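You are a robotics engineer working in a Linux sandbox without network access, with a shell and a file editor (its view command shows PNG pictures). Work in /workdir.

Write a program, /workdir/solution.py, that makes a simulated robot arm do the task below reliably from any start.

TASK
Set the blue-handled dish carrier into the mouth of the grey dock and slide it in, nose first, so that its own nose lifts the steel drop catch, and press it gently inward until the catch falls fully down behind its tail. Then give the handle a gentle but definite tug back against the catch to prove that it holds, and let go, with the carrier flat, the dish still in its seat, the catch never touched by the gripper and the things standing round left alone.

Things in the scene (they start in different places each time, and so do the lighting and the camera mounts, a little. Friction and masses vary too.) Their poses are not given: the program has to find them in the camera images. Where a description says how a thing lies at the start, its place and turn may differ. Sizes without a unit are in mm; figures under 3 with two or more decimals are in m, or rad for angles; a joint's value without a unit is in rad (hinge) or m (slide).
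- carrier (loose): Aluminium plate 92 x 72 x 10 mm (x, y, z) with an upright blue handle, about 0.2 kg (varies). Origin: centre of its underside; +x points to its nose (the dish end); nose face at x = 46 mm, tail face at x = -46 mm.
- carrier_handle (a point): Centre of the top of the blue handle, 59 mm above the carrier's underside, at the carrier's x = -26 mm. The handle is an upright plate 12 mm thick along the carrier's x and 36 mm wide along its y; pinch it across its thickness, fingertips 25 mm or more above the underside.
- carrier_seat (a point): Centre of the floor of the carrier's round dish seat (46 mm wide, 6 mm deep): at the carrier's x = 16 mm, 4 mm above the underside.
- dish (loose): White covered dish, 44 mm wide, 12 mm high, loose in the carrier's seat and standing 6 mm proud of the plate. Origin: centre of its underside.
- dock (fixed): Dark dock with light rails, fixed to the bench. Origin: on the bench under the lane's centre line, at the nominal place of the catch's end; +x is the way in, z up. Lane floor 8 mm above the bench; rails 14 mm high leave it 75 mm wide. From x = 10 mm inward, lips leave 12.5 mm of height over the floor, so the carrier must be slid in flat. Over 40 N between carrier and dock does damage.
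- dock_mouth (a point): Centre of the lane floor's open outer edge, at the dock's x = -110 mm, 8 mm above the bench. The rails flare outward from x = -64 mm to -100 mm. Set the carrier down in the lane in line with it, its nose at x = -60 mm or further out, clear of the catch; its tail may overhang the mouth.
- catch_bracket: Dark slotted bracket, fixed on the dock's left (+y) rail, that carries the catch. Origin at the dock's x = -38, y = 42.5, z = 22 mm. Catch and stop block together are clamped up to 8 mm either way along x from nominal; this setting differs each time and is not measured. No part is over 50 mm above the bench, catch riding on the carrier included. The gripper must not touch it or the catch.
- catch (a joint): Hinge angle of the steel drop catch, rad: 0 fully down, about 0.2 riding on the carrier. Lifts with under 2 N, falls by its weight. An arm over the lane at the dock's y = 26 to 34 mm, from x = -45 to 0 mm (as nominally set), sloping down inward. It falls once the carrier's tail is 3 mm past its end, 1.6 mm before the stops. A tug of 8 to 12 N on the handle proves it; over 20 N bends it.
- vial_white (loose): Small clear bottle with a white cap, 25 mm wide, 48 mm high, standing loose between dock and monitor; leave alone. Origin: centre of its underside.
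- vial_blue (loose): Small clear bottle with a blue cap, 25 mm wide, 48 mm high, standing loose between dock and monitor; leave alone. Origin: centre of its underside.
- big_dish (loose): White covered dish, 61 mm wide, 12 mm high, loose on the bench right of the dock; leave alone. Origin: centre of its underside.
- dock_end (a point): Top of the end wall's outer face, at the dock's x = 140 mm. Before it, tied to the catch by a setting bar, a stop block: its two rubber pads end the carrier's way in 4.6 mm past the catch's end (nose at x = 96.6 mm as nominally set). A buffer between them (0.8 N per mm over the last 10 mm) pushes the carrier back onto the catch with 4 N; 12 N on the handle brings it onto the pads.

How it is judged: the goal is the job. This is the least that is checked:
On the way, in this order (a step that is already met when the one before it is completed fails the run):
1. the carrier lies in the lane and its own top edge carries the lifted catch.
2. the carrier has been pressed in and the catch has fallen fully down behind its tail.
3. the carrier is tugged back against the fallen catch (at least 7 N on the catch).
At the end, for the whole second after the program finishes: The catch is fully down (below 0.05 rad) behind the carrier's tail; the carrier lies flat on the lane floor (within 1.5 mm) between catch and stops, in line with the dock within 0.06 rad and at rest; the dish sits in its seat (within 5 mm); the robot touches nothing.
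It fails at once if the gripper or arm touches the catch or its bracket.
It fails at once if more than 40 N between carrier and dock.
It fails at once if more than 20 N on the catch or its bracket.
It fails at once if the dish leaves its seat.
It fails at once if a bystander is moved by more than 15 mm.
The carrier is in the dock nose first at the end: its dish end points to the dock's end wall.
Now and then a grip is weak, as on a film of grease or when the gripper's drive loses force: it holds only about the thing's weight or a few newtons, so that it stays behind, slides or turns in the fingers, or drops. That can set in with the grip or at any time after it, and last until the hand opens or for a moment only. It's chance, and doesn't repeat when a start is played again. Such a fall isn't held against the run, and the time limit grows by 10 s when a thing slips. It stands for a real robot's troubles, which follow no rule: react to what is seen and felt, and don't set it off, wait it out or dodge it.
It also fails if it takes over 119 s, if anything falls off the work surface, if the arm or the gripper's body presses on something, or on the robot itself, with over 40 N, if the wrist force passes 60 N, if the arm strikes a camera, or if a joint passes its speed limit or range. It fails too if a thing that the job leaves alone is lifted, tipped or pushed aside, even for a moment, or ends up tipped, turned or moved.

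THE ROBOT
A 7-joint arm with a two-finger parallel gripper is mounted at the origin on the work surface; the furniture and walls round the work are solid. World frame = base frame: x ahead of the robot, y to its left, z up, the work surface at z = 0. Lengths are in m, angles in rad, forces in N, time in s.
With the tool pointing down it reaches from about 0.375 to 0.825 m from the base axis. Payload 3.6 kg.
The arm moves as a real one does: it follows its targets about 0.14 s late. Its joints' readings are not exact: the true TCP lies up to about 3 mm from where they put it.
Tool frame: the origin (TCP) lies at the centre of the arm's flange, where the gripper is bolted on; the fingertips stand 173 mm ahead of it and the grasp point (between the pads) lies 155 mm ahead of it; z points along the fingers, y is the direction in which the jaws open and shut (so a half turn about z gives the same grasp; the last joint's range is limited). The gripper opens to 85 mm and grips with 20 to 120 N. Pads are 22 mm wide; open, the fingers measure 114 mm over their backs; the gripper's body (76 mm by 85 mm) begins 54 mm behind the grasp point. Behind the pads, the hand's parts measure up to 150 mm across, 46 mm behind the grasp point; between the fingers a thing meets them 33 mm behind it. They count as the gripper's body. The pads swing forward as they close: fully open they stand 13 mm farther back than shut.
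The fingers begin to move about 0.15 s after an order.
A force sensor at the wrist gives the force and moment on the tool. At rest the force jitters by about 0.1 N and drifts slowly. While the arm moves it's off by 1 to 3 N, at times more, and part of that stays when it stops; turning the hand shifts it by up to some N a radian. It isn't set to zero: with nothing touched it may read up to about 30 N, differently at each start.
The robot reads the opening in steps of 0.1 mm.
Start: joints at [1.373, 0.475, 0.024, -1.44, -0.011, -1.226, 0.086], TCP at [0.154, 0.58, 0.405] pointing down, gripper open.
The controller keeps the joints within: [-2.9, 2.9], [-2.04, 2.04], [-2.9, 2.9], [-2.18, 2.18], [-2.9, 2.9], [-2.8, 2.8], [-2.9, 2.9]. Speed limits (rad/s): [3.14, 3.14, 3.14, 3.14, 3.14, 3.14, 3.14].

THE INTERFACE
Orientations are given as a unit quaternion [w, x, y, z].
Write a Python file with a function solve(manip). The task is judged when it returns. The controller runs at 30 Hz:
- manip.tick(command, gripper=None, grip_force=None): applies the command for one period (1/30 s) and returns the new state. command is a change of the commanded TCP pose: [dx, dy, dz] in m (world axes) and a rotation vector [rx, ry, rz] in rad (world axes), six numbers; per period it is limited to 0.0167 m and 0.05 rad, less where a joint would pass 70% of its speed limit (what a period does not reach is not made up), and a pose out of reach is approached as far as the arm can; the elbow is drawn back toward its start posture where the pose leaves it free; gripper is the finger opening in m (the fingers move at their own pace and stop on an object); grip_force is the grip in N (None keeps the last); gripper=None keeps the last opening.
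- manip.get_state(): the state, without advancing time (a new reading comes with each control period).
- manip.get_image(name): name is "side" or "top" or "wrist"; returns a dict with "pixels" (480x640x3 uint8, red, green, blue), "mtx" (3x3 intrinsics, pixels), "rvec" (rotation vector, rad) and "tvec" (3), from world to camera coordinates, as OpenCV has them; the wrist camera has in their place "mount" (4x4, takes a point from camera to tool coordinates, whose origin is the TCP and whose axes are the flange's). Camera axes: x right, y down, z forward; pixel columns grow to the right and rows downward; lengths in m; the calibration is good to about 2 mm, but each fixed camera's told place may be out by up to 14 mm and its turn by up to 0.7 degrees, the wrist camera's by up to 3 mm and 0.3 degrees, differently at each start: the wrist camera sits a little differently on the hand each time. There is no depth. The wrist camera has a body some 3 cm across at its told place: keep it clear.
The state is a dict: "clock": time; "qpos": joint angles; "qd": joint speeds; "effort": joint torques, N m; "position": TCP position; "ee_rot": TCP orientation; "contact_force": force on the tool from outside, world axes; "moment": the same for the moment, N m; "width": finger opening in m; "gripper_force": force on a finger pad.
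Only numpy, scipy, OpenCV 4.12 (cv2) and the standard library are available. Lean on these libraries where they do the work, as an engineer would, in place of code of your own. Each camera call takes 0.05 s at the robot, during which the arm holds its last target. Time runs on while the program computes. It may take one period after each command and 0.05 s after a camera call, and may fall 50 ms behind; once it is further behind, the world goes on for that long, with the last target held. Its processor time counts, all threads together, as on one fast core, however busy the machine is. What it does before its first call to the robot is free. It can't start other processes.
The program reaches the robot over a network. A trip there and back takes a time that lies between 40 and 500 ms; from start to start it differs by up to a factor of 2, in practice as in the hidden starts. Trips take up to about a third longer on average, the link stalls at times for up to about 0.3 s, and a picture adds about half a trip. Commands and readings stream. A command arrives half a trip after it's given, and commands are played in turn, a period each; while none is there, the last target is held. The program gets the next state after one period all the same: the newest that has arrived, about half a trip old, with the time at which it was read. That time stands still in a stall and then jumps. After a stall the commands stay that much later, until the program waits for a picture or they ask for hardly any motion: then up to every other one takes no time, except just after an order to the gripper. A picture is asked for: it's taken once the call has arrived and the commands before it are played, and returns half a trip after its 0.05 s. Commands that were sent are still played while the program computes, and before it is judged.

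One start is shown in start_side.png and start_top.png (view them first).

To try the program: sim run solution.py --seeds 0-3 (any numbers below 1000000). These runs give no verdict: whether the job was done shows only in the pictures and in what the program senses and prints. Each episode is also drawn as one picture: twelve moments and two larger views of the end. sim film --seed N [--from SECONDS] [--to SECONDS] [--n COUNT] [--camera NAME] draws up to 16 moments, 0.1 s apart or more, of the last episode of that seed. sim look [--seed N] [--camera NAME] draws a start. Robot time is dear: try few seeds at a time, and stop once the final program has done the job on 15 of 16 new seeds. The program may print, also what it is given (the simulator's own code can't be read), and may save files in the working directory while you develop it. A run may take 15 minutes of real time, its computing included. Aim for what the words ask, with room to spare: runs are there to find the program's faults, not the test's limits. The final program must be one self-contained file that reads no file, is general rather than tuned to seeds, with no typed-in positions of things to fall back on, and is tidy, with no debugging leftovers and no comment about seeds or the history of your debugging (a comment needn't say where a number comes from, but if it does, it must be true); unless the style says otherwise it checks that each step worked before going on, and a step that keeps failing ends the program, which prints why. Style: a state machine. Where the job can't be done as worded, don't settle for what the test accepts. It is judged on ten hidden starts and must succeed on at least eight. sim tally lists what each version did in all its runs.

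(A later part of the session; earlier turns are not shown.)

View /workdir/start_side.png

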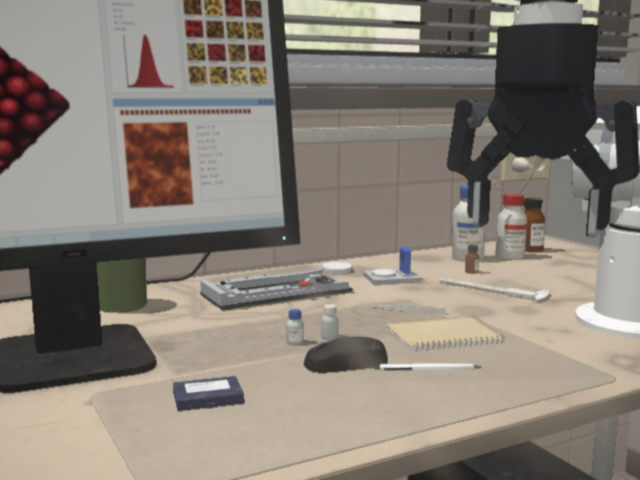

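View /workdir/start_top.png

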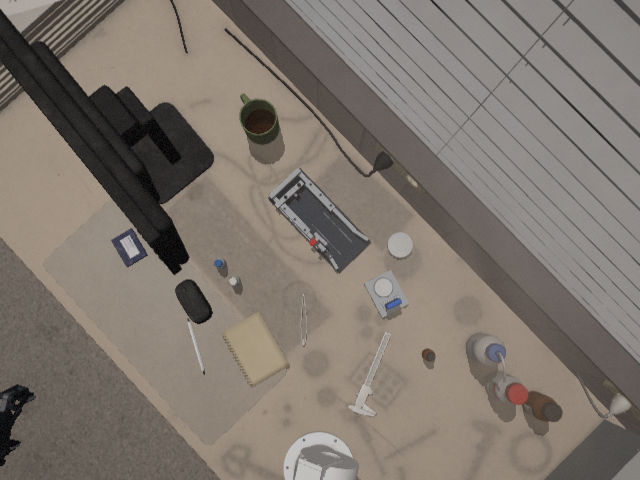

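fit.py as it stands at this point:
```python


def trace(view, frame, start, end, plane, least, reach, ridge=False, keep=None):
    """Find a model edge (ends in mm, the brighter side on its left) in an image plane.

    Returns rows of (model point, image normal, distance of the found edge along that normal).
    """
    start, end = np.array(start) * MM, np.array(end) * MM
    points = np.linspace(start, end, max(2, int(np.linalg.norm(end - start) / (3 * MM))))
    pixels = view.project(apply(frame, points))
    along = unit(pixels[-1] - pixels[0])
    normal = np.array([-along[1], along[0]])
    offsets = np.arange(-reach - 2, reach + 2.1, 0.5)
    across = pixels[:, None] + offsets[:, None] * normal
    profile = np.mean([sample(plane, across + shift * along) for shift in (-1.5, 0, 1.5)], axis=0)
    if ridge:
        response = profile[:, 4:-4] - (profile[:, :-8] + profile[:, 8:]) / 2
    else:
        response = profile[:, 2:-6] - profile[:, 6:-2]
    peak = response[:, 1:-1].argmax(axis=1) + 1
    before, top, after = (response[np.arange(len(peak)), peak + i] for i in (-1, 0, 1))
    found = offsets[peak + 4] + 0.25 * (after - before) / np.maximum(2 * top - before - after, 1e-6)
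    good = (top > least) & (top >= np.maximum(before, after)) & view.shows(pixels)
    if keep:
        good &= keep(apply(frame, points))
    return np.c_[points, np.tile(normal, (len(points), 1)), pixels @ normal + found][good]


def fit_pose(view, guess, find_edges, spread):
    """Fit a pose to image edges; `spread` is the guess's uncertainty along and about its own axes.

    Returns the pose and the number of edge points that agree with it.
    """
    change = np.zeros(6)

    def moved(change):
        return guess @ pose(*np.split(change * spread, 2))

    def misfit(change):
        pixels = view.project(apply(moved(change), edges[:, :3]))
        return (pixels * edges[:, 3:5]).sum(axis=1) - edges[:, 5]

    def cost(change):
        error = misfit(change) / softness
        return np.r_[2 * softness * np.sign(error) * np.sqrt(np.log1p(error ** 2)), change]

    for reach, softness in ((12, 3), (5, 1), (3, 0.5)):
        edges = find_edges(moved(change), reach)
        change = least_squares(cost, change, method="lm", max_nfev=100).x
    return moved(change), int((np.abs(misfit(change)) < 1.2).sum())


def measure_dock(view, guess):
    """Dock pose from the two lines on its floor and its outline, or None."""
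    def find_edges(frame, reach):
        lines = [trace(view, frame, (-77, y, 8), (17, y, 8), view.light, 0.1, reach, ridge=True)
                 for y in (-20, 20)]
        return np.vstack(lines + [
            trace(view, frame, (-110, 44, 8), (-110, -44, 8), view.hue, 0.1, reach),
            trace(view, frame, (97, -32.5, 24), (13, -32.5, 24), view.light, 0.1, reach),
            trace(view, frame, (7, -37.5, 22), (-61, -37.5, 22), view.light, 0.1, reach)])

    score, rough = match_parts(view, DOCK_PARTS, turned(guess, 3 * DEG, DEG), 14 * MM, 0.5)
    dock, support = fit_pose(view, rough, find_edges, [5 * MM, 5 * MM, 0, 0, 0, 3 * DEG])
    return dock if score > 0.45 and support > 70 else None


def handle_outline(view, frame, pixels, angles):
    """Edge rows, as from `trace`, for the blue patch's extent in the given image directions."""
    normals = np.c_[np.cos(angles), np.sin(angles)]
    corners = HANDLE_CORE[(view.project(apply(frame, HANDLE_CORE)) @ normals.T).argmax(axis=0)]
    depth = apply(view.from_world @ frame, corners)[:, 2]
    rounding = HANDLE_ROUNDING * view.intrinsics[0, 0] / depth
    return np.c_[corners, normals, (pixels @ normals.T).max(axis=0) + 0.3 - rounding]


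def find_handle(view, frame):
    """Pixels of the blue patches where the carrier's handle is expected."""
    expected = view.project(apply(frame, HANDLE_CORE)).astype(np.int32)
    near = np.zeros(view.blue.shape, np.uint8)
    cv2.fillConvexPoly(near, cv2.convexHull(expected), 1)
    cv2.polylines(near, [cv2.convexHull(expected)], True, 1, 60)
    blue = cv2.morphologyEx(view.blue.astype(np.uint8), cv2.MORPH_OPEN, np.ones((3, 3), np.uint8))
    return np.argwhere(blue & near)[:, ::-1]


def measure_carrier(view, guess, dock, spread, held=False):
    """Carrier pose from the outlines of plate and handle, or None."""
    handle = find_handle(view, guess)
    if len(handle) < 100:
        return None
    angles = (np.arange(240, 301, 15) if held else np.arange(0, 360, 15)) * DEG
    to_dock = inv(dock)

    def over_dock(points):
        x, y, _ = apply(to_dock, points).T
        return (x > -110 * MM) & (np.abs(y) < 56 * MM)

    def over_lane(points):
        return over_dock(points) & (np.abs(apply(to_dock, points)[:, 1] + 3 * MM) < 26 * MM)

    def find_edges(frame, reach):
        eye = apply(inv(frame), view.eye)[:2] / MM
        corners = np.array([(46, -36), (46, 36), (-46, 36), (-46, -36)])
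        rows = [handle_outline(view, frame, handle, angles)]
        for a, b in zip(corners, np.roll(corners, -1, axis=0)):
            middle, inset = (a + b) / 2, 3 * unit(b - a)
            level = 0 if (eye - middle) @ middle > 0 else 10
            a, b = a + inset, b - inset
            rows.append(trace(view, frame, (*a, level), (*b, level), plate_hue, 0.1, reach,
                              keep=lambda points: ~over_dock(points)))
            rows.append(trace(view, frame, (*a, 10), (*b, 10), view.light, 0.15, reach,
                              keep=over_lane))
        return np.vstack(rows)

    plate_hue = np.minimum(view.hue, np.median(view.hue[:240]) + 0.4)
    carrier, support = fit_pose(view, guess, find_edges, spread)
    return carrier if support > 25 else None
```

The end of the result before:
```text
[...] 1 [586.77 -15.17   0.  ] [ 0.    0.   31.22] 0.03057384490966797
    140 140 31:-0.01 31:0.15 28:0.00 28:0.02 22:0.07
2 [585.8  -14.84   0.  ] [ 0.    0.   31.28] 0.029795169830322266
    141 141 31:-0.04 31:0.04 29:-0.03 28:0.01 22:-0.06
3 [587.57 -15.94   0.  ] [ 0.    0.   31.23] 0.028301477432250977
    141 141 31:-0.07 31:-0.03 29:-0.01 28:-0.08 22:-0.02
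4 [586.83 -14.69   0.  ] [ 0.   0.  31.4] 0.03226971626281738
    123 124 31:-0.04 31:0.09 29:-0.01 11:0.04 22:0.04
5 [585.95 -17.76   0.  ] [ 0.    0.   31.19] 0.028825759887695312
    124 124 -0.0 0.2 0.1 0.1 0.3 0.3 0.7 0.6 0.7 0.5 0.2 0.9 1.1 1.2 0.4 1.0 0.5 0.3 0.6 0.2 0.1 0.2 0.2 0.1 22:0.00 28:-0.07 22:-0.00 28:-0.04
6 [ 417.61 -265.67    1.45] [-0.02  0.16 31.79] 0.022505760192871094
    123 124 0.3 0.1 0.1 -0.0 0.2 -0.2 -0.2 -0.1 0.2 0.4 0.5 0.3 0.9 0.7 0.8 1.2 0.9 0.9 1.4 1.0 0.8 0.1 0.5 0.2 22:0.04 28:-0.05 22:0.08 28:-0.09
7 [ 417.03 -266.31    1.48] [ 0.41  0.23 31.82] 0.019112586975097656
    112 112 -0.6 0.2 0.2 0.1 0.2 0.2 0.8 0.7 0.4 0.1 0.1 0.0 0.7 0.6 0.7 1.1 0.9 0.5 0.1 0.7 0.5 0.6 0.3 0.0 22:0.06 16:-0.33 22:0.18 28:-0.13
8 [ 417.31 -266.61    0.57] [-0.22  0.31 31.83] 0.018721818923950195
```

```bash
cd /workdir; sed -i 's/max(axis=0) + 0.3 - rounding/max(axis=0) + 0.7 - rounding/' fit.py; cat vis.py fit.py ctl.py dbg.py e2.py > p2.py; sim run p2.py --seeds 3
cat > an.py <<'E'
exec(open('vis.py').read())
import pickle,sys
np.set_printoptions(precision=1,suppress=True,linewidth=170,floatmode='fixed')
D=pickle.load(open(sys.argv[1],'rb'));d=D['dock'];H=D['H'];R=d[:3,:3];n=int(sys.argv[2])
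def tool(s): return pose(s['position'],Rotation.from_quat(s['ee_rot'],scalar_first=True).as_rotvec())
o=None
for s in D['L'][::n]:
    if s['tag'] in sys.argv[3:]:
        x=(inv(d)@tool(s)@inv(H))[:3,3]*1e3;c=R.T@s['cmd'][:3]*1e3
        if o is None:o=x-c
        print('%.2f'%s['clock'],s['tag'],c+o,x,'F',R.T@(s['contact_force']-D['F0']),'%.1f %.0f'%(s['width']*1e3,s['gripper_force']))
J=[cv2.putText(i['pixels'][:,:,::-1].copy(),t,(5,20),0,.7,(0,255,0),2) for i,s,t in D['I']][-12:]
J+=[J[0]*0]*(-len(J)%3)
cv2.imwrite('m.png',np.vstack([np.hstack(J[k:k+3]) for k in range(0,len(J),3)]))
E
python3 an.py $(ls -t d/r*|head -1) 7 grip lift down slide press tug relax
```

View /workdir/m.png

```text
seed 3: ran (92.43 s, 0.51 s of it while the program computed)
  peaks (forces smoothed over 0.04 s; joint_speed as a share of its limit): {'wrist_N': 14.17, 'joint_speed': 0.37}
  printed:
    trip 0.17220000000000002
    [0.5871 0.0671 0.    ] 0.7852066949369394
    0.9221164584159851 [ 0.4769 -0.1321  0.    ] 0.9373906127194479
    F [ 5.1447 -1.4789  0.5322]
    0.010935 60.0704562664032 [ 5.7074 -1.3375  3.2063]
    [-0.      0.      0.0001]
    [ 5.4581 -1.3223 -2.254 ]
    down [-2.3375  2.1753  8.9887] [-0.1183 -0.0002  0.0076] [-0.118  -0.      0.0072]
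    press [-12.4666   4.0061   8.2156] [ 0.0437 -0.0013  0.0064] [0.0494 0.0003 0.0069]
    tug [ 5.0903 -0.4076  0.3151] [0.0381 0.0009 0.007 ] [0.0374 0.0003 0.0069]
    [0.0084 0.2278 2.3554]
    /workdir/d/r518233.pkl
seed 3 drawn, picture: /workdir/pics/film_3_3.png
1 run
20.71 grip [-219.2  -62.4   -0.4] [-219.2  -62.4   -0.4] F [-0.1 -0.1  2.7] 36.0 0
20.93 grip [-219.2  -62.4   -0.4] [-219.2  -62.5   -0.3] F [-0.0 -0.1  3.0] 35.5 0
21.16 grip [-219.2  -62.4   -0.4] [-218.7  -63.1    0.0] F [1.0 0.1 3.2] 10.9 60
21.41 grip [-219.2  -62.4   -0.4] [-218.7  -63.1    0.0] F [ 0.2 -0.1  2.3] 10.9 60
22.07 lift [-219.2  -62.4    4.7] [-218.7  -63.0   -0.0] F [0.4 0.2 6.1] 10.9 60
22.32 lift [-219.2  -62.4   16.4] [-218.7  -63.0    0.0] F [ 0.1 -0.1  2.7] 10.9 60
22.57 lift [-219.2  -62.4   27.0] [-219.9  -61.4    5.4] F [-0.3  0.3  0.4] 10.9 57
22.76 lift [-219.2  -62.4   29.6] [-219.1  -62.5   16.5] F [0.7 0.0 0.2] 10.9 57
23.02 lift [-219.2  -62.4   29.6] [-218.8  -63.0   27.8] F [ 0.2 -0.5  0.1] 10.9 57
23.27 lift [-219.2  -62.4   29.6] [-218.9  -63.0   29.8] F [0.1 0.0 0.1] 10.9 57
29.55 down [-118.7    4.6   12.6] [-118.2    0.2   12.3] F [-0.2 -0.2  0.1] 10.9 57
29.79 down [-118.7    4.6   12.3] [-118.2    0.2   12.3] F [-0.2  0.0  0.0] 10.9 57
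30.01 down [-118.7    4.6   11.9] [-118.2    0.1   12.4] F [-0.2 -0.1  0.3] 10.9 57
30.23 down [-118.7    4.6   11.6] [-118.2    0.2   12.3] F [-0.3 -0.3  0.3] 10.9 57
30.52 down [-118.7    4.6   11.2] [-118.0   -0.0   12.3] F [-0.3  0.1  0.2] 10.9 57
30.75 down [-118.7    4.6   10.9] [-117.9   -0.1   12.2] F [-0.1 -0.1  0.3] 10.9 57
30.97 down [-118.7    4.6   10.5] [-117.8   -0.2   12.1] F [-0.1  0.0  0.4] 10.9 57
31.20 down [-118.7    4.6   10.2] [-117.7   -0.2   12.0] F [0.1 0.1 0.4] 10.9 57
31.43 down [-118.7    4.6    9.8] [-117.6   -0.3   11.8] F [-0.2 -0.0  0.4] 10.9 57
31.67 down [-118.7    4.6    9.5] [-117.9   -0.1   10.7] F [-0.1  0.0  0.3] 10.9 57
31.93 down [-118.7    4.6    9.1] [-118.0    0.0   10.0] F [-0.2  0.1 -0.0] 10.9 57
32.11 down [-118.7    4.6    8.8] [-118.0    0.0    9.7] F [-0.1 -0.4  0.5] 10.9 57
32.38 down [-118.7    4.6    8.4] [-118.0    0.0    9.3] F [-0.3  0.1  0.0] 10.9 57
32.62 down [-118.7    4.6    8.1] [-118.0    0.0    9.0] F [-0.3 -0.1  0.2] 10.9 57
32.83 down [-118.7    4.6    7.7] [-118.0    0.0    8.6] F [-0.3  0.2  0.2] 10.9 57
33.08 down [-118.7    4.6    7.4] [-118.0    0.0    8.2] F [-0.2  0.0  0.5] 10.9 57
33.33 down [-118.7    4.6    7.0] [-118.1    0.0    8.0] F [-0.6  0.6  2.5] 10.9 57
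33.51 down [-118.7    4.6    6.8] [-118.2   -0.0    7.9] F [-2.0  2.0  6.8] 11.1 57
33.78 down [-118.7    4.6    6.8] [-118.3   -0.1    7.7] F [-2.3  2.2  8.8] 11.1 57
34.01 down [-118.7    4.6    6.8] [-118.3   -0.2    7.6] F [-2.4  2.0  8.9] 11.1 57
34.23 slide [-116.4    4.7    7.0] [-118.3   -0.2    7.6] F [-2.3  2.4  9.5] 11.1 57
34.47 slide [-114.0    4.7    7.1] [-118.3   -0.3    7.4] F [-2.0  1.6  9.4] 11.1 57
34.73 slide [-111.7    4.8    7.3] [-118.3   -0.4    6.7] F [-2.3  1.6  9.0] 11.1 57
34.88 slide [-109.4    4.8    7.4] [-118.2   -0.6    6.5] F [-2.9  2.8  8.8] 11.1 57
35.16 slide [-107.0    4.9    7.6] [-117.1   -1.6    6.4] F [-3.6  2.5  7.1] 11.1 57
35.42 slide [-104.7    4.9    7.6] [-110.3   -0.7    7.1] F [-0.4  0.4  0.3] 11.1 56
35.65 slide [-102.4    4.9    7.5] [-106.2    0.3    7.7] F [-0.3 -0.0  0.2] 11.1 56
35.89 slide [-100.0    4.9    7.5] [-103.4    0.4    7.8] F [-0.2 -0.1  0.2] 11.1 56
36.09 slide [-97.7   4.9   7.4] [-101.5    0.4    7.8] F [0.2 0.2 0.6] 11.1 56
36.35 slide [-95.4   4.9   7.4] [-98.9   0.3   7.8] F [-0.3  0.2  0.4] 11.1 56
36.56 slide [-93.0   4.9   7.3] [-96.8   0.3   7.7] F [-0.1  0.1  0.3] 11.1 56
36.83 slide [-90.7   4.9   7.3] [-94.2   0.3   7.7] F [-0.4  0.1  0.2] 11.1 56
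36.95 slide [-88.4   4.9   7.2] [-93.2   0.3   7.6] F [-0.2  0.0  0.0] 11.1 56
37.27 slide [-86.0   4.9   7.2] [-90.1   0.3   7.6] F [-0.0 -0.1  0.4] 11.1 56
37.52 slide [-83.7   4.9   7.1] [-88.5   0.3   7.5] F [-0.0 -0.2  0.5] 11.1 56
37.75 slide [-81.4   4.9   7.1] [-86.2   0.3   7.5] F [-0.2  0.0  0.1] 11.1 56
37.98 slide [-79.0   4.9   7.0] [-83.8   0.3   7.4] F [-0.2  0.2  0.4] 11.1 56
38.21 slide [-76.7   4.9   7.0] [-81.6   0.3   7.4] F [-0.2 -0.2  0.2] 11.1 56
38.42 slide [-74.4   4.9   6.9] [-79.5   0.3   7.3] F [-0.0  0.2  0.1] 11.1 56
38.66 slide [-72.0   4.9   6.9] [-77.1   0.3   7.3] F [-0.3 -0.2  0.3] 11.1 56
38.91 slide [-69.7   4.9   6.8] [-74.6   0.3   7.2] F [-0.7  0.4  0.4] 11.1 56
39.16 slide [-67.4   4.9   6.8] [-72.4   0.4   7.1] F [-0.9  0.0 -0.0] 11.1 56
39.38 slide [-65.0   4.9   6.7] [-70.0   0.3   7.1] F [-0.5  0.2 -0.2] 11.1 56
39.61 slide [-62.7   4.9   6.6] [-67.6   0.3   7.1] F [-0.8  0.2  0.2] 11.1 56
39.84 slide [-60.4   4.9   6.6] [-65.2   0.3   7.0] F [-1.0  0.3 -0.2] 11.1 56
40.07 slide [-58.0   4.9   6.5] [-63.0   0.3   7.0] F [-1.0  0.3 -0.0] 11.1 56
40.33 slide [-55.7   4.9   6.5] [-60.4   0.3   6.9] F [-0.5  0.3 -0.3] 11.1 56
40.55 slide [-53.4   4.9   6.4] [-58.2   0.3   6.8] F [-1.2  0.2 -0.4] 11.1 56
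40.79 slide [-51.0   4.9   6.3] [-55.7   0.3   6.8] F [-0.7  0.4  0.1] 11.1 56
40.98 slide [-48.7   4.9   6.3] [-53.9   0.3   6.7] F [-0.4 -0.0  0.1] 11.1 56
41.21 slide [-46.4   4.9   6.2] [-51.6   0.3   6.7] F [-0.5 -0.0 -0.0] 11.1 56
41.45 slide [-44.0   4.9   6.2] [-49.2   0.3   6.6] F [-1.0 -0.2  0.3] 11.1 56
41.70 slide [-41.7   4.9   6.1] [-46.8   0.3   6.6] F [-1.6  0.1  0.9] 11.1 56
41.93 slide [-39.4   4.9   6.1] [-44.5   0.2   6.6] F [-1.8  0.1  2.2] 11.1 56
42.19 slide [-37.0   4.9   6.1] [-41.9   0.2   6.5] F [-2.3 -0.1  2.6] 11.1 56
42.35 slide [-34.7   4.9   6.1] [-40.4   0.2   6.5] F [-2.5  0.3  3.2] 11.1 56
42.65 slide [-32.4   4.9   6.1] [-37.4   0.2   6.5] F [-3.3  0.4  5.1] 11.1 56
42.85 slide [-30.0   4.9   6.2] [-35.4   0.2   6.5] F [-3.8  0.0  5.3] 11.1 57
43.10 slide [-27.7   4.9   6.3] [-32.9   0.2   6.5] F [-4.0  0.0  5.8] 11.1 57
43.35 slide [-25.4   4.9   6.3] [-30.2   0.3   6.5] F [-4.2  0.2  6.1] 11.1 57
43.59 slide [-23.0   4.9   6.4] [-27.7   0.4   6.5] F [-3.6 -0.2  5.6] 11.1 57
43.79 slide [-20.7   4.9   6.5] [-25.5   0.6   6.5] F [-3.2  0.1  4.6] 11.1 56
44.03 slide [-18.4   4.9   6.5] [-23.0   0.7   6.5] F [-1.8  0.1  2.2] 11.1 56
44.28 slide [-16.0   4.9   6.5] [-20.4   0.8   6.5] F [-0.5 -0.0 -0.4] 11.1 56
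44.52 slide [-13.7   4.9   6.4] [-18.3   0.5   6.7] F [-0.5  0.4 -0.4] 11.1 56
44.72 slide [-11.4   5.0   6.4] [-16.5   0.4   6.8] F [-0.4  0.2 -0.3] 11.1 56
44.91 slide [-9.0  5.0  6.3] [-14.6   0.4   6.8] F [-0.6  0.2 -0.1] 11.1 56
45.21 slide [-6.7  5.0  6.2] [-11.6   0.4   6.7] F [-0.4 -0.0 -0.3] 11.1 56
45.42 slide [-4.4  5.0  6.2] [-9.4  0.4  6.6] F [-0.2  0.2 -0.0] 11.1 56
45.67 slide [-2.0  5.0  6.1] [-6.9  0.4  6.6] F [-0.8  0.1 -0.0] 11.1 56
45.90 slide [0.3 5.0 6.1] [-4.7  0.3  6.5] F [-1.1  0.2  0.4] 11.1 56
46.13 slide [2.6 5.0 6.0] [-2.5  0.3  6.5] F [-1.7  0.5  1.4] 11.1 56
46.35 slide [5.0 5.0 6.0] [-0.4  0.2  6.5] F [-2.0  0.5  2.6] 11.1 56
46.62 slide [7.3 5.0 6.0] [2.2 0.1 6.5] F [-3.5 -0.0  4.8] 11.1 56
46.83 slide [9.6 5.0 6.1] [4.2 0.1 6.5] F [-4.0 -0.1  6.2] 11.1 57
47.07 slide [12.0  5.0  6.2] [6.6 0.1 6.5] F [-5.0 -0.3  7.4] 11.1 57
47.31 slide [14.3  5.0  6.3] [9.1 0.1 6.5] F [-5.4  0.1  7.4] 11.1 57
47.51 slide [16.6  5.0  6.4] [11.3  0.2  6.5] F [-4.7 -0.1  7.4] 11.1 57
47.77 slide [19.0  5.0  6.5] [14.1  0.4  6.5] F [-4.1 -0.3  6.3] 11.1 57
48.02 slide [21.3  5.0  6.6] [16.9  0.7  6.5] F [-3.1  0.1  4.4] 11.1 56
48.26 slide [23.6  5.0  6.6] [19.3  0.8  6.5] F [-1.9 -0.3  2.1] 11.1 56
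48.48 slide [26.0  4.9  6.6] [21.5  0.9  6.6] F [-0.5 -0.3  0.5] 11.1 56
48.72 slide [27.3  4.9  6.6] [23.8  0.7  6.8] F [-0.7  0.8  0.8] 11.1 56
48.96 slide [27.3  4.9  6.6] [26.0  0.5  6.9] F [-0.8 -0.0  0.6] 11.1 56
49.14 slide [27.3  4.9  6.6] [27.6  0.4  6.9] F [-0.8 -0.1  1.0] 11.1 56
49.41 slide [27.3  4.9  6.6] [28.1  0.4  6.9] F [-0.6 -0.4  0.8] 11.1 56
50.54 press [27.9  4.9  6.6] [28.3  0.6  6.9] F [-0.9  0.1  3.0] 11.1 56
50.80 press [28.6  4.9  6.6] [28.3  0.6  6.9] F [-0.6 -0.1  3.0] 11.1 56
50.98 press [29.3  4.9  6.6] [28.3  0.6  6.9] F [-0.7 -0.3  1.4] 11.1 56
51.23 press [30.0  4.9  6.6] [28.8  0.5  6.9] F [-1.9  0.6  2.7] 11.1 56
51.50 press [30.7  4.9  6.6] [29.7  0.1  6.9] F [-1.8  0.8  2.8] 11.1 56
51.71 press [31.4  4.9  6.6] [30.3 -0.1  6.9] F [-2.0  0.7  2.7] 11.1 56
51.94 press [32.1  4.9  6.6] [30.9 -0.2  6.9] F [-2.4  0.4  3.0] 11.1 56
52.17 press [32.8  4.9  6.6] [32.0 -0.1  6.9] F [-1.4 -0.3  2.2] 11.1 56
52.43 press [33.5  4.9  6.6] [32.9  0.3  6.9] F [-1.7 -0.2  2.0] 11.1 56
52.67 press [34.2  4.9  6.6] [33.5  0.4  6.9] F [-2.0  0.0  2.4] 11.1 56
52.90 press [34.9  4.9  6.6] [34.2  0.5  6.9] F [-2.4 -0.0  3.0] 11.1 56
53.11 press [35.6  4.9  6.6] [34.7  0.4  6.9] F [-3.2  0.7  3.4] 11.1 56
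53.36 press [36.3  4.9  6.6] [35.3  0.4  6.9] F [-3.8  1.0  4.2] 11.1 56
53.52 press [37.0  4.9  6.6] [35.8  0.4  6.8] F [-4.8  1.0  4.3] 11.1 56
53.76 press [37.4  4.9  6.6] [36.4  0.4  6.8] F [-5.4  1.0  5.2] 11.1 56
54.07 press [37.7  4.9  6.6] [37.1  0.4  6.8] F [-6.2  1.4  5.8] 11.1 56
54.28 press [37.9  4.9  6.6] [37.3  0.3  6.8] F [-6.4  1.3  6.3] 11.1 56
54.52 press [38.1  4.9  6.6] [37.5  0.3  6.8] F [-6.8  1.6  6.4] 11.1 56
54.70 press [38.4  4.9  6.6] [37.5  0.3  6.8] F [-7.1  1.6  6.8] 11.1 56
54.99 press [38.6  4.9  6.6] [37.8  0.3  6.8] F [-7.0  1.7  6.8] 11.1 56
55.23 press [38.8  4.9  6.6] [37.8  0.3  6.8] F [-8.0  2.0  7.2] 11.1 57
55.47 press [39.1  4.9  6.6] [38.0  0.3  6.8] F [-7.6  1.9  6.9] 11.1 57
55.69 press [39.3  4.9  6.6] [38.2  0.3  6.8] F [-7.7  2.2  7.4] 11.1 57
55.93 press [39.5  4.9  6.6] [38.4  0.3  6.8] F [-8.0  1.9  7.7] 11.1 57
56.16 press [39.8  4.9  6.6] [38.5  0.3  6.8] F [-7.7  2.1  6.9] 11.1 57
56.40 press [40.0  4.9  6.6] [38.6  0.3  6.8] F [-8.7  2.3  7.9] 11.1 57
56.62 press [40.2  4.9  6.6] [38.8  0.3  6.8] F [-7.7  1.8  6.8] 11.1 57
56.81 press [40.5  4.9  6.6] [38.8  0.3  6.8] F [-8.7  2.2  8.1] 11.1 57
57.08 press [40.7  4.9  6.6] [39.1  0.2  6.8] F [-8.5  2.3  7.7] 11.1 57
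57.33 press [40.9  4.9  6.6] [39.3  0.2  6.8] F [-8.6  2.5  7.6] 11.1 57
57.56 press [41.2  4.9  6.6] [39.3  0.2  6.8] F [-8.9  3.0  8.2] 11.1 57
57.79 press [41.4  4.9  6.6] [39.4  0.2  6.8] F [-9.1  2.8  8.3] 11.1 57
58.03 press [41.6  4.9  6.6] [39.6  0.1  6.8] F [-9.2  3.0  8.1] 11.1 57
58.20 press [41.9  4.9  6.6] [39.8  0.1  6.7] F [-9.3  2.9  8.1] 11.1 57
58.45 press [42.1  4.9  6.6] [39.9  0.1  6.7] F [-9.2  3.0  8.2] 11.1 57
58.67 press [42.3  4.9  6.6] [40.1  0.1  6.7] F [-8.7  2.6  7.5] 11.1 57
58.92 press [42.6  4.9  6.6] [40.1  0.0  6.7] F [-9.0  3.1  7.8] 11.1 57
59.18 press [42.8  4.9  6.6] [40.3 -0.0  6.7] F [-9.2  3.2  7.8] 11.1 57
59.39 press [43.0  4.9  6.6] [40.7  0.0  6.7] F [-9.2  3.0  7.8] 11.1 57
59.67 press [43.3  4.9  6.6] [40.8  0.0  6.7] F [-9.4  3.5  8.2] 11.1 57
59.84 press [43.5  4.9  6.6] [40.8  0.0  6.7] F [-9.7  3.6  8.6] 11.1 57
60.13 press [43.7  4.9  6.6] [41.0 -0.1  6.7] F [-9.7  3.6  8.4] 11.1 57
60.34 press [44.0  4.9  6.6] [41.2 -0.1  6.7] F [-9.8  3.8  8.4] 11.1 57
60.58 press [44.2  4.9  6.6] [41.2 -0.2  6.7] F [-9.9  3.7  8.0] 11.1 57
60.83 press [44.4  4.9  6.6] [41.4 -0.2  6.7] F [-9.9  3.7  8.4] 11.1 57
61.05 press [44.7  4.9  6.6] [41.5 -0.2  6.7] F [-10.0   4.0   8.4] 11.1 57
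61.30 press [44.9  4.9  6.6] [41.5 -0.3  6.6] F [-10.4   4.0   8.4] 11.1 57
61.52 press [45.1  4.9  6.6] [41.6 -0.4  6.6] F [-9.8  3.8  7.9] 11.1 57
61.76 press [45.4  4.9  6.6] [41.9 -0.4  6.6] F [-10.0   3.9   8.2] 11.1 57
61.98 press [45.6  4.9  6.6] [42.0 -0.4  6.6] F [-10.2   4.2   8.4] 11.1 58
62.19 press [45.8  4.9  6.6] [42.0 -0.5  6.6] F [-10.5   4.1   8.6] 11.1 58
62.44 press [46.1  4.9  6.6] [42.3 -0.5  6.6] F [-10.2   4.1   8.3] 11.1 58
62.65 press [46.3  4.9  6.6] [42.3 -0.6  6.5] F [-10.6   4.4   8.3] 11.1 58
62.88 press [46.5  4.9  6.6] [42.4 -0.7  6.5] F [-10.6   4.4   8.4] 11.1 58
63.09 press [46.8  4.9  6.6] [42.5 -0.7  6.5] F [-10.6   4.4   8.1] 11.1 58
63.32 press [47.0  4.9  6.6] [42.5 -0.8  6.5] F [-10.9   4.4   8.3] 11.1 58
63.63 press [47.2  4.9  6.6] [42.8 -0.8  6.5] F [-11.1   4.5   8.4] 11.1 58
63.81 press [47.5  4.9  6.6] [43.0 -0.9  6.5] F [-10.7   4.2   8.0] 11.1 58
64.08 press [47.7  4.9  6.6] [43.1 -1.0  6.5] F [-10.9   4.3   7.9] 11.1 58
64.31 press [47.9  4.9  6.6] [43.3 -1.0  6.5] F [-11.1   3.9   7.8] 11.1 58
64.57 press [48.2  4.9  6.6] [43.3 -1.1  6.4] F [-11.5   4.0   8.3] 11.1 58
64.79 press [48.4  4.9  6.6] [43.6 -1.1  6.4] F [-11.5   4.1   8.1] 11.1 58
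65.03 press [48.6  4.9  6.6] [43.7 -1.1  6.4] F [-11.9   4.3   8.4] 11.1 58
65.24 press [48.7  4.9  6.6] [43.7 -1.2  6.4] F [-12.2   3.8   8.5] 11.1 57
65.47 press [48.7  4.9  6.6] [43.7 -1.3  6.4] F [-12.5   3.9   7.9] 11.1 57
66.67 tug [48.6  4.9  6.6] [43.7 -1.3  6.4] F [-12.4   4.0   8.2] 11.1 57
66.97 tug [48.4  4.9  6.6] [43.7 -1.3  6.4] F [-12.5   4.0   8.2] 11.1 57
67.21 tug [48.2  4.9  6.6] [43.7 -1.3  6.4] F [-12.7   4.0   8.3] 11.1 57
67.43 tug [48.0  4.9  6.6] [43.7 -1.3  6.4] F [-12.4   4.1   8.3] 11.1 57
67.46 tug [47.8  4.9  6.6] [43.7 -1.3  6.4] F [-12.5   3.8   8.2] 11.1 57
67.91 tug [47.7  4.9  6.6] [43.7 -1.3  6.4] F [-12.5   4.0   8.4] 11.1 57
68.12 tug [47.5  4.9  6.6] [43.7 -1.3  6.4] F [-12.5   4.2   8.0] 11.1 57
68.35 tug [47.3  4.9  6.6] [43.7 -1.3  6.4] F [-12.5   4.0   8.5] 11.1 57
68.60 tug [47.1  4.9  6.6] [43.7 -1.3  6.4] F [-12.7   4.1   8.3] 11.1 57
68.82 tug [46.9  4.9  6.6] [43.7 -1.3  6.4] F [-12.5   3.8   8.0] 11.1 57
69.08 tug [46.7  4.9  6.6] [43.7 -1.3  6.4] F [-12.5   3.9   7.8] 11.1 57
69.31 tug [46.5  4.9  6.6] [43.7 -1.3  6.4] F [-12.4   3.9   7.7] 11.1 57
69.50 tug [46.3  4.9  6.6] [43.7 -1.3  6.4] F [-12.6   3.7   8.1] 11.1 57
69.74 tug [46.2  4.9  6.6] [43.7 -1.3  6.4] F [-12.4   3.7   7.9] 11.1 57
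69.99 tug [46.0  4.9  6.6] [43.7 -1.3  6.4] F [-12.2   3.5   8.1] 11.1 57
70.24 tug [45.8  4.9  6.6] [43.7 -1.3  6.4] F [-12.1   3.5   8.1] 11.1 57
70.47 tug [45.6  4.9  6.6] [43.7 -1.3  6.3] F [-12.0   3.5   8.6] 11.1 57
70.68 tug [45.4  4.9  6.6] [43.7 -1.3  6.3] F [-11.8   3.3   8.5] 11.1 57
70.90 tug [45.2  4.9  6.6] [43.6 -1.4  6.2] F [-11.5   3.3   8.7] 11.1 57
71.17 tug [45.0  4.9  6.6] [43.6 -1.4  6.1] F [-11.4   2.9   8.9] 11.1 57
71.41 tug [44.9  4.9  6.6] [43.6 -1.4  6.0] F [-11.2   2.5   9.1] 11.1 57
71.63 tug [44.7  4.9  6.6] [43.5 -1.4  6.0] F [-10.7   2.5   8.9] 11.1 57
71.79 tug [44.5  4.9  6.6] [43.5 -1.5  5.9] F [-10.4   2.2   9.0] 11.1 57
72.11 tug [44.3  4.9  6.6] [43.5 -1.5  5.8] F [-10.2   2.4   9.2] 11.1 57
72.32 tug [44.1  4.9  6.6] [43.5 -1.5  5.8] F [-9.9  2.0  9.4] 11.1 57
72.57 tug [43.9  4.9  6.6] [43.4 -1.5  5.7] F [-9.5  1.9  9.5] 11.1 57
72.81 tug [43.7  4.9  6.6] [43.4 -1.5  5.6] F [-9.4  2.0  9.6] 11.1 57
73.03 tug [43.5  4.9  6.6] [43.4 -1.6  5.5] F [-8.8  1.5  9.8] 11.1 57
73.23 tug [43.4  4.9  6.6] [43.4 -1.6  5.5] F [-8.8  1.3  9.3] 11.1 57
73.50 tug [43.2  4.9  6.6] [43.3 -1.6  5.4] F [-8.3  1.1  9.6] 11.1 57
73.74 tug [43.0  4.9  6.6] [43.3 -1.6  5.3] F [-8.1  0.5  9.8] 11.1 57
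73.96 tug [42.8  4.9  6.6] [43.3 -1.6  5.2] F [-7.5  0.9  9.6] 11.1 57
74.21 tug [42.6  4.9  6.6] [43.3 -1.6  5.1] F [-7.2  0.4  9.7] 11.1 57
74.41 tug [42.4  4.9  6.6] [43.3 -1.6  5.1] F [-6.4 -0.0  8.1] 11.1 57
74.66 tug [42.2  4.9  6.6] [43.3 -1.6  5.1] F [-5.9 -0.3  7.5] 11.1 57
74.91 tug [42.1  4.9  6.6] [43.3 -1.6  5.1] F [-5.3 -0.5  7.2] 11.1 57
75.13 tug [41.9  4.9  6.6] [42.1 -1.4  5.4] F [-4.8 -1.4  2.7] 11.1 56
75.35 tug [41.7  4.9  6.6] [41.7 -0.8  6.0] F [-4.3 -2.8 -0.1] 11.1 55
75.60 tug [41.5  4.9  6.6] [41.8 -0.3  6.4] F [-4.5 -2.6 -0.8] 11.1 55
75.84 tug [41.3  4.9  6.6] [41.8 -0.1  6.6] F [-4.7 -2.5 -0.5] 11.1 55
76.08 tug [41.1  4.9  6.6] [41.8  0.1  6.7] F [-4.4 -2.5 -0.5] 11.1 54
76.30 tug [40.9  4.9  6.6] [41.9  0.2  6.8] F [-4.3 -2.9 -0.6] 11.1 54
76.53 tug [40.7  4.9  6.6] [41.9  0.3  6.9] F [-3.9 -3.0 -0.6] 11.1 55
76.78 tug [40.6  4.9  6.6] [41.8  0.4  7.0] F [-3.4 -2.7 -0.2] 11.1 55
77.00 tug [40.4  4.9  6.6] [41.6  0.5  6.9] F [-3.0 -2.6 -0.2] 11.1 55
77.23 tug [40.2  4.9  6.6] [41.5  0.5  6.9] F [-2.8 -2.9  0.2] 11.1 55
77.41 tug [40.0  4.9  6.6] [41.5  0.5  6.9] F [-2.8 -3.0  0.3] 11.1 55
77.71 tug [39.8  4.9  6.6] [41.3  0.7  6.9] F [-2.5 -3.3  0.3] 11.1 55
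77.94 tug [39.6  4.9  6.6] [41.2  0.7  6.9] F [-2.1 -3.6  0.2] 11.1 55
78.12 tug [39.4  4.9  6.6] [41.1  0.8  6.9] F [-1.9 -3.5  0.5] 11.1 56
78.39 tug [39.3  4.9  6.6] [41.1  0.8  6.9] F [-2.0 -3.7  1.3] 11.1 56
78.62 tug [39.1  4.9  6.6] [41.0  0.8  6.9] F [-2.1 -3.6  1.5] 11.1 56
78.87 tug [38.9  4.9  6.6] [40.8  0.7  6.8] F [-1.7 -2.7  1.3] 11.1 56
79.09 tug [38.7  4.9  6.6] [40.7  0.7  6.8] F [-1.3 -2.6  1.1] 11.1 55
79.33 tug [38.5  4.9  6.6] [40.2  0.7  6.8] F [-1.1 -2.7  0.7] 11.1 56
79.58 tug [38.3  4.9  6.6] [39.9  0.8  6.8] F [-0.2 -2.6  0.9] 11.1 55
79.78 tug [38.1  4.9  6.6] [39.3  0.8  6.8] F [-0.9 -2.1  1.2] 11.1 56
80.04 tug [37.9  4.9  6.6] [38.9  0.8  6.8] F [-1.2 -1.5  1.5] 11.1 56
80.27 tug [37.8  4.9  6.6] [38.8  0.8  6.8] F [-0.7 -1.4  1.2] 11.1 56
80.50 tug [37.6  4.9  6.6] [38.6  0.8  6.8] F [ 0.1 -1.0  0.5] 11.1 55
80.71 tug [37.4  4.9  6.6] [38.6  0.8  6.8] F [ 0.3 -0.7  0.4] 11.1 55
80.96 tug [37.2  4.9  6.6] [38.5  0.7  6.8] F [ 0.8 -0.0  0.3] 11.1 55
81.21 tug [37.0  4.9  6.6] [38.4  0.8  6.8] F [ 1.2 -0.8 -0.6] 11.1 55
81.42 tug [36.8  4.9  6.6] [38.4  0.8  6.9] F [ 1.8 -1.2 -1.1] 11.1 55
81.67 tug [36.7  4.9  6.6] [38.3  0.9  7.0] F [ 2.4 -1.3 -0.8] 11.1 55
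81.91 tug [36.7  4.9  6.6] [38.3  1.0  7.1] F [ 2.9 -1.3 -0.5] 11.1 55
82.11 tug [36.7  4.9  6.6] [38.3  1.0  7.1] F [ 3.1 -2.1 -0.2] 11.1 56
82.35 tug [36.7  4.9  6.6] [38.3  1.0  7.1] F [ 3.6 -2.0  0.3] 11.1 56
82.59 tug [36.7  4.9  6.6] [38.1  0.9  7.0] F [ 4.8 -0.6  0.1] 11.1 56
82.81 tug [36.7  4.9  6.6] [38.1  0.9  7.0] F [ 4.9 -0.2  0.2] 11.1 56
83.07 tug [36.7  4.9  6.6] [38.1  0.9  7.0] F [ 5.0 -0.1  0.4] 11.1 56
83.79 relax [36.7  4.9  6.6] [38.1  0.9  7.0] F [ 4.7 -0.2  0.3] 11.1 56
83.89 relax [37.0  4.9  6.6] [38.1  0.9  7.0] F [ 4.8 -0.5  0.2] 11.1 56
84.25 relax [37.2  4.9  6.6] [38.1  0.9  7.0] F [ 4.8 -0.3  0.3] 11.1 56
84.49 relax [37.4  4.9  6.6] [38.1  0.9  7.0] F [ 4.8 -0.2  0.3] 11.1 56
84.72 relax [37.7  4.9  6.6] [38.1  0.9  7.0] F [ 5.0 -0.4  0.1] 11.1 56
84.92 relax [37.9  4.9  6.6] [38.1  0.9  7.0] F [ 4.8 -0.4  0.5] 11.1 56
85.18 relax [38.1  4.9  6.6] [38.1  0.9  7.0] F [ 4.6 -0.1  0.1] 11.1 56
85.43 relax [38.4  4.9  6.6] [38.1  0.9  7.0] F [ 4.9 -0.2  0.2] 11.1 56
85.62 relax [38.6  4.9  6.6] [38.1  0.9  7.0] F [ 4.5 -0.4  0.4] 11.1 56
85.87 relax [38.8  4.9  6.6] [38.1  0.9  7.0] F [ 5.0 -0.2  0.6] 11.1 56
86.13 relax [39.1  4.9  6.6] [38.0  0.9  7.0] F [ 4.6 -0.3 -0.8] 11.1 55
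86.36 relax [39.3  4.9  6.6] [38.0  0.9  7.3] F [ 3.6  0.7 -1.9] 11.1 55
86.53 relax [39.5  4.9  6.6] [38.2  0.7  7.7] F [ 1.2  1.5 -1.4] 11.1 55
86.78 relax [39.5  4.9  6.6] [38.3  0.5  7.7] F [0.0 1.2 1.4] 11.1 56
87.05 relax [39.5  4.9  6.6] [38.4 -0.5  7.1] F [-1.3  1.1  2.4] 11.1 56
87.27 relax [39.5  4.9  6.6] [38.4 -0.6  7.0] F [-3.7  2.5  5.6] 11.1 56
87.53 relax [39.5  4.9  6.6] [38.5 -0.7  7.0] F [-5.0  3.4  7.5] 11.1 57
87.62 relax [39.5  4.9  6.6] [38.5 -0.7  7.0] F [-4.7  3.4  7.7] 11.1 57
87.96 relax [39.5  4.9  6.6] [41.9 -1.7  7.2] F [-0.1 -0.3  2.2] 30.0 0
88.22 relax [39.5  4.9  6.6] [42.3 -1.1  7.2] F [0.1 0.2 2.4] 30.0 0
88.35 relax [39.5  4.9  6.6] [42.3 -1.0  7.2] F [0.1 0.2 2.2] 30.0 0
88.67 relax [39.5  4.9  9.1] [42.4 -1.0  7.1] F [0.0 0.5 2.7] 30.0 0
88.92 relax [39.5  4.9 30.5] [42.4 -1.0  7.1] F [-0.3  0.4  2.4] 30.0 0
89.15 relax [39.5  4.9 57.1] [39.8  0.6 10.2] F [-0.6  0.3  1.7] 30.0 0
89.35 relax [39.5  4.9 66.6] [40.2  0.3 31.9] F [ 0.1 -0.1  3.0] 30.0 0
89.60 relax [39.5  4.9 66.6] [40.6  0.3 59.5] F [-0.1  0.1  3.1] 30.0 0
89.84 relax [39.5  4.9 66.6] [40.4  0.8 66.5] F [0.1 0.5 2.6] 37.1 0
90.03 relax [39.5  4.9 66.6] [40.4  0.9 66.6] F [0.0 0.0 2.5] 65.3 0
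90.28 relax [39.5  4.9 66.6] [40.5  0.8 66.8] F [-0.2  0.4  2.4] 85.0 0
```

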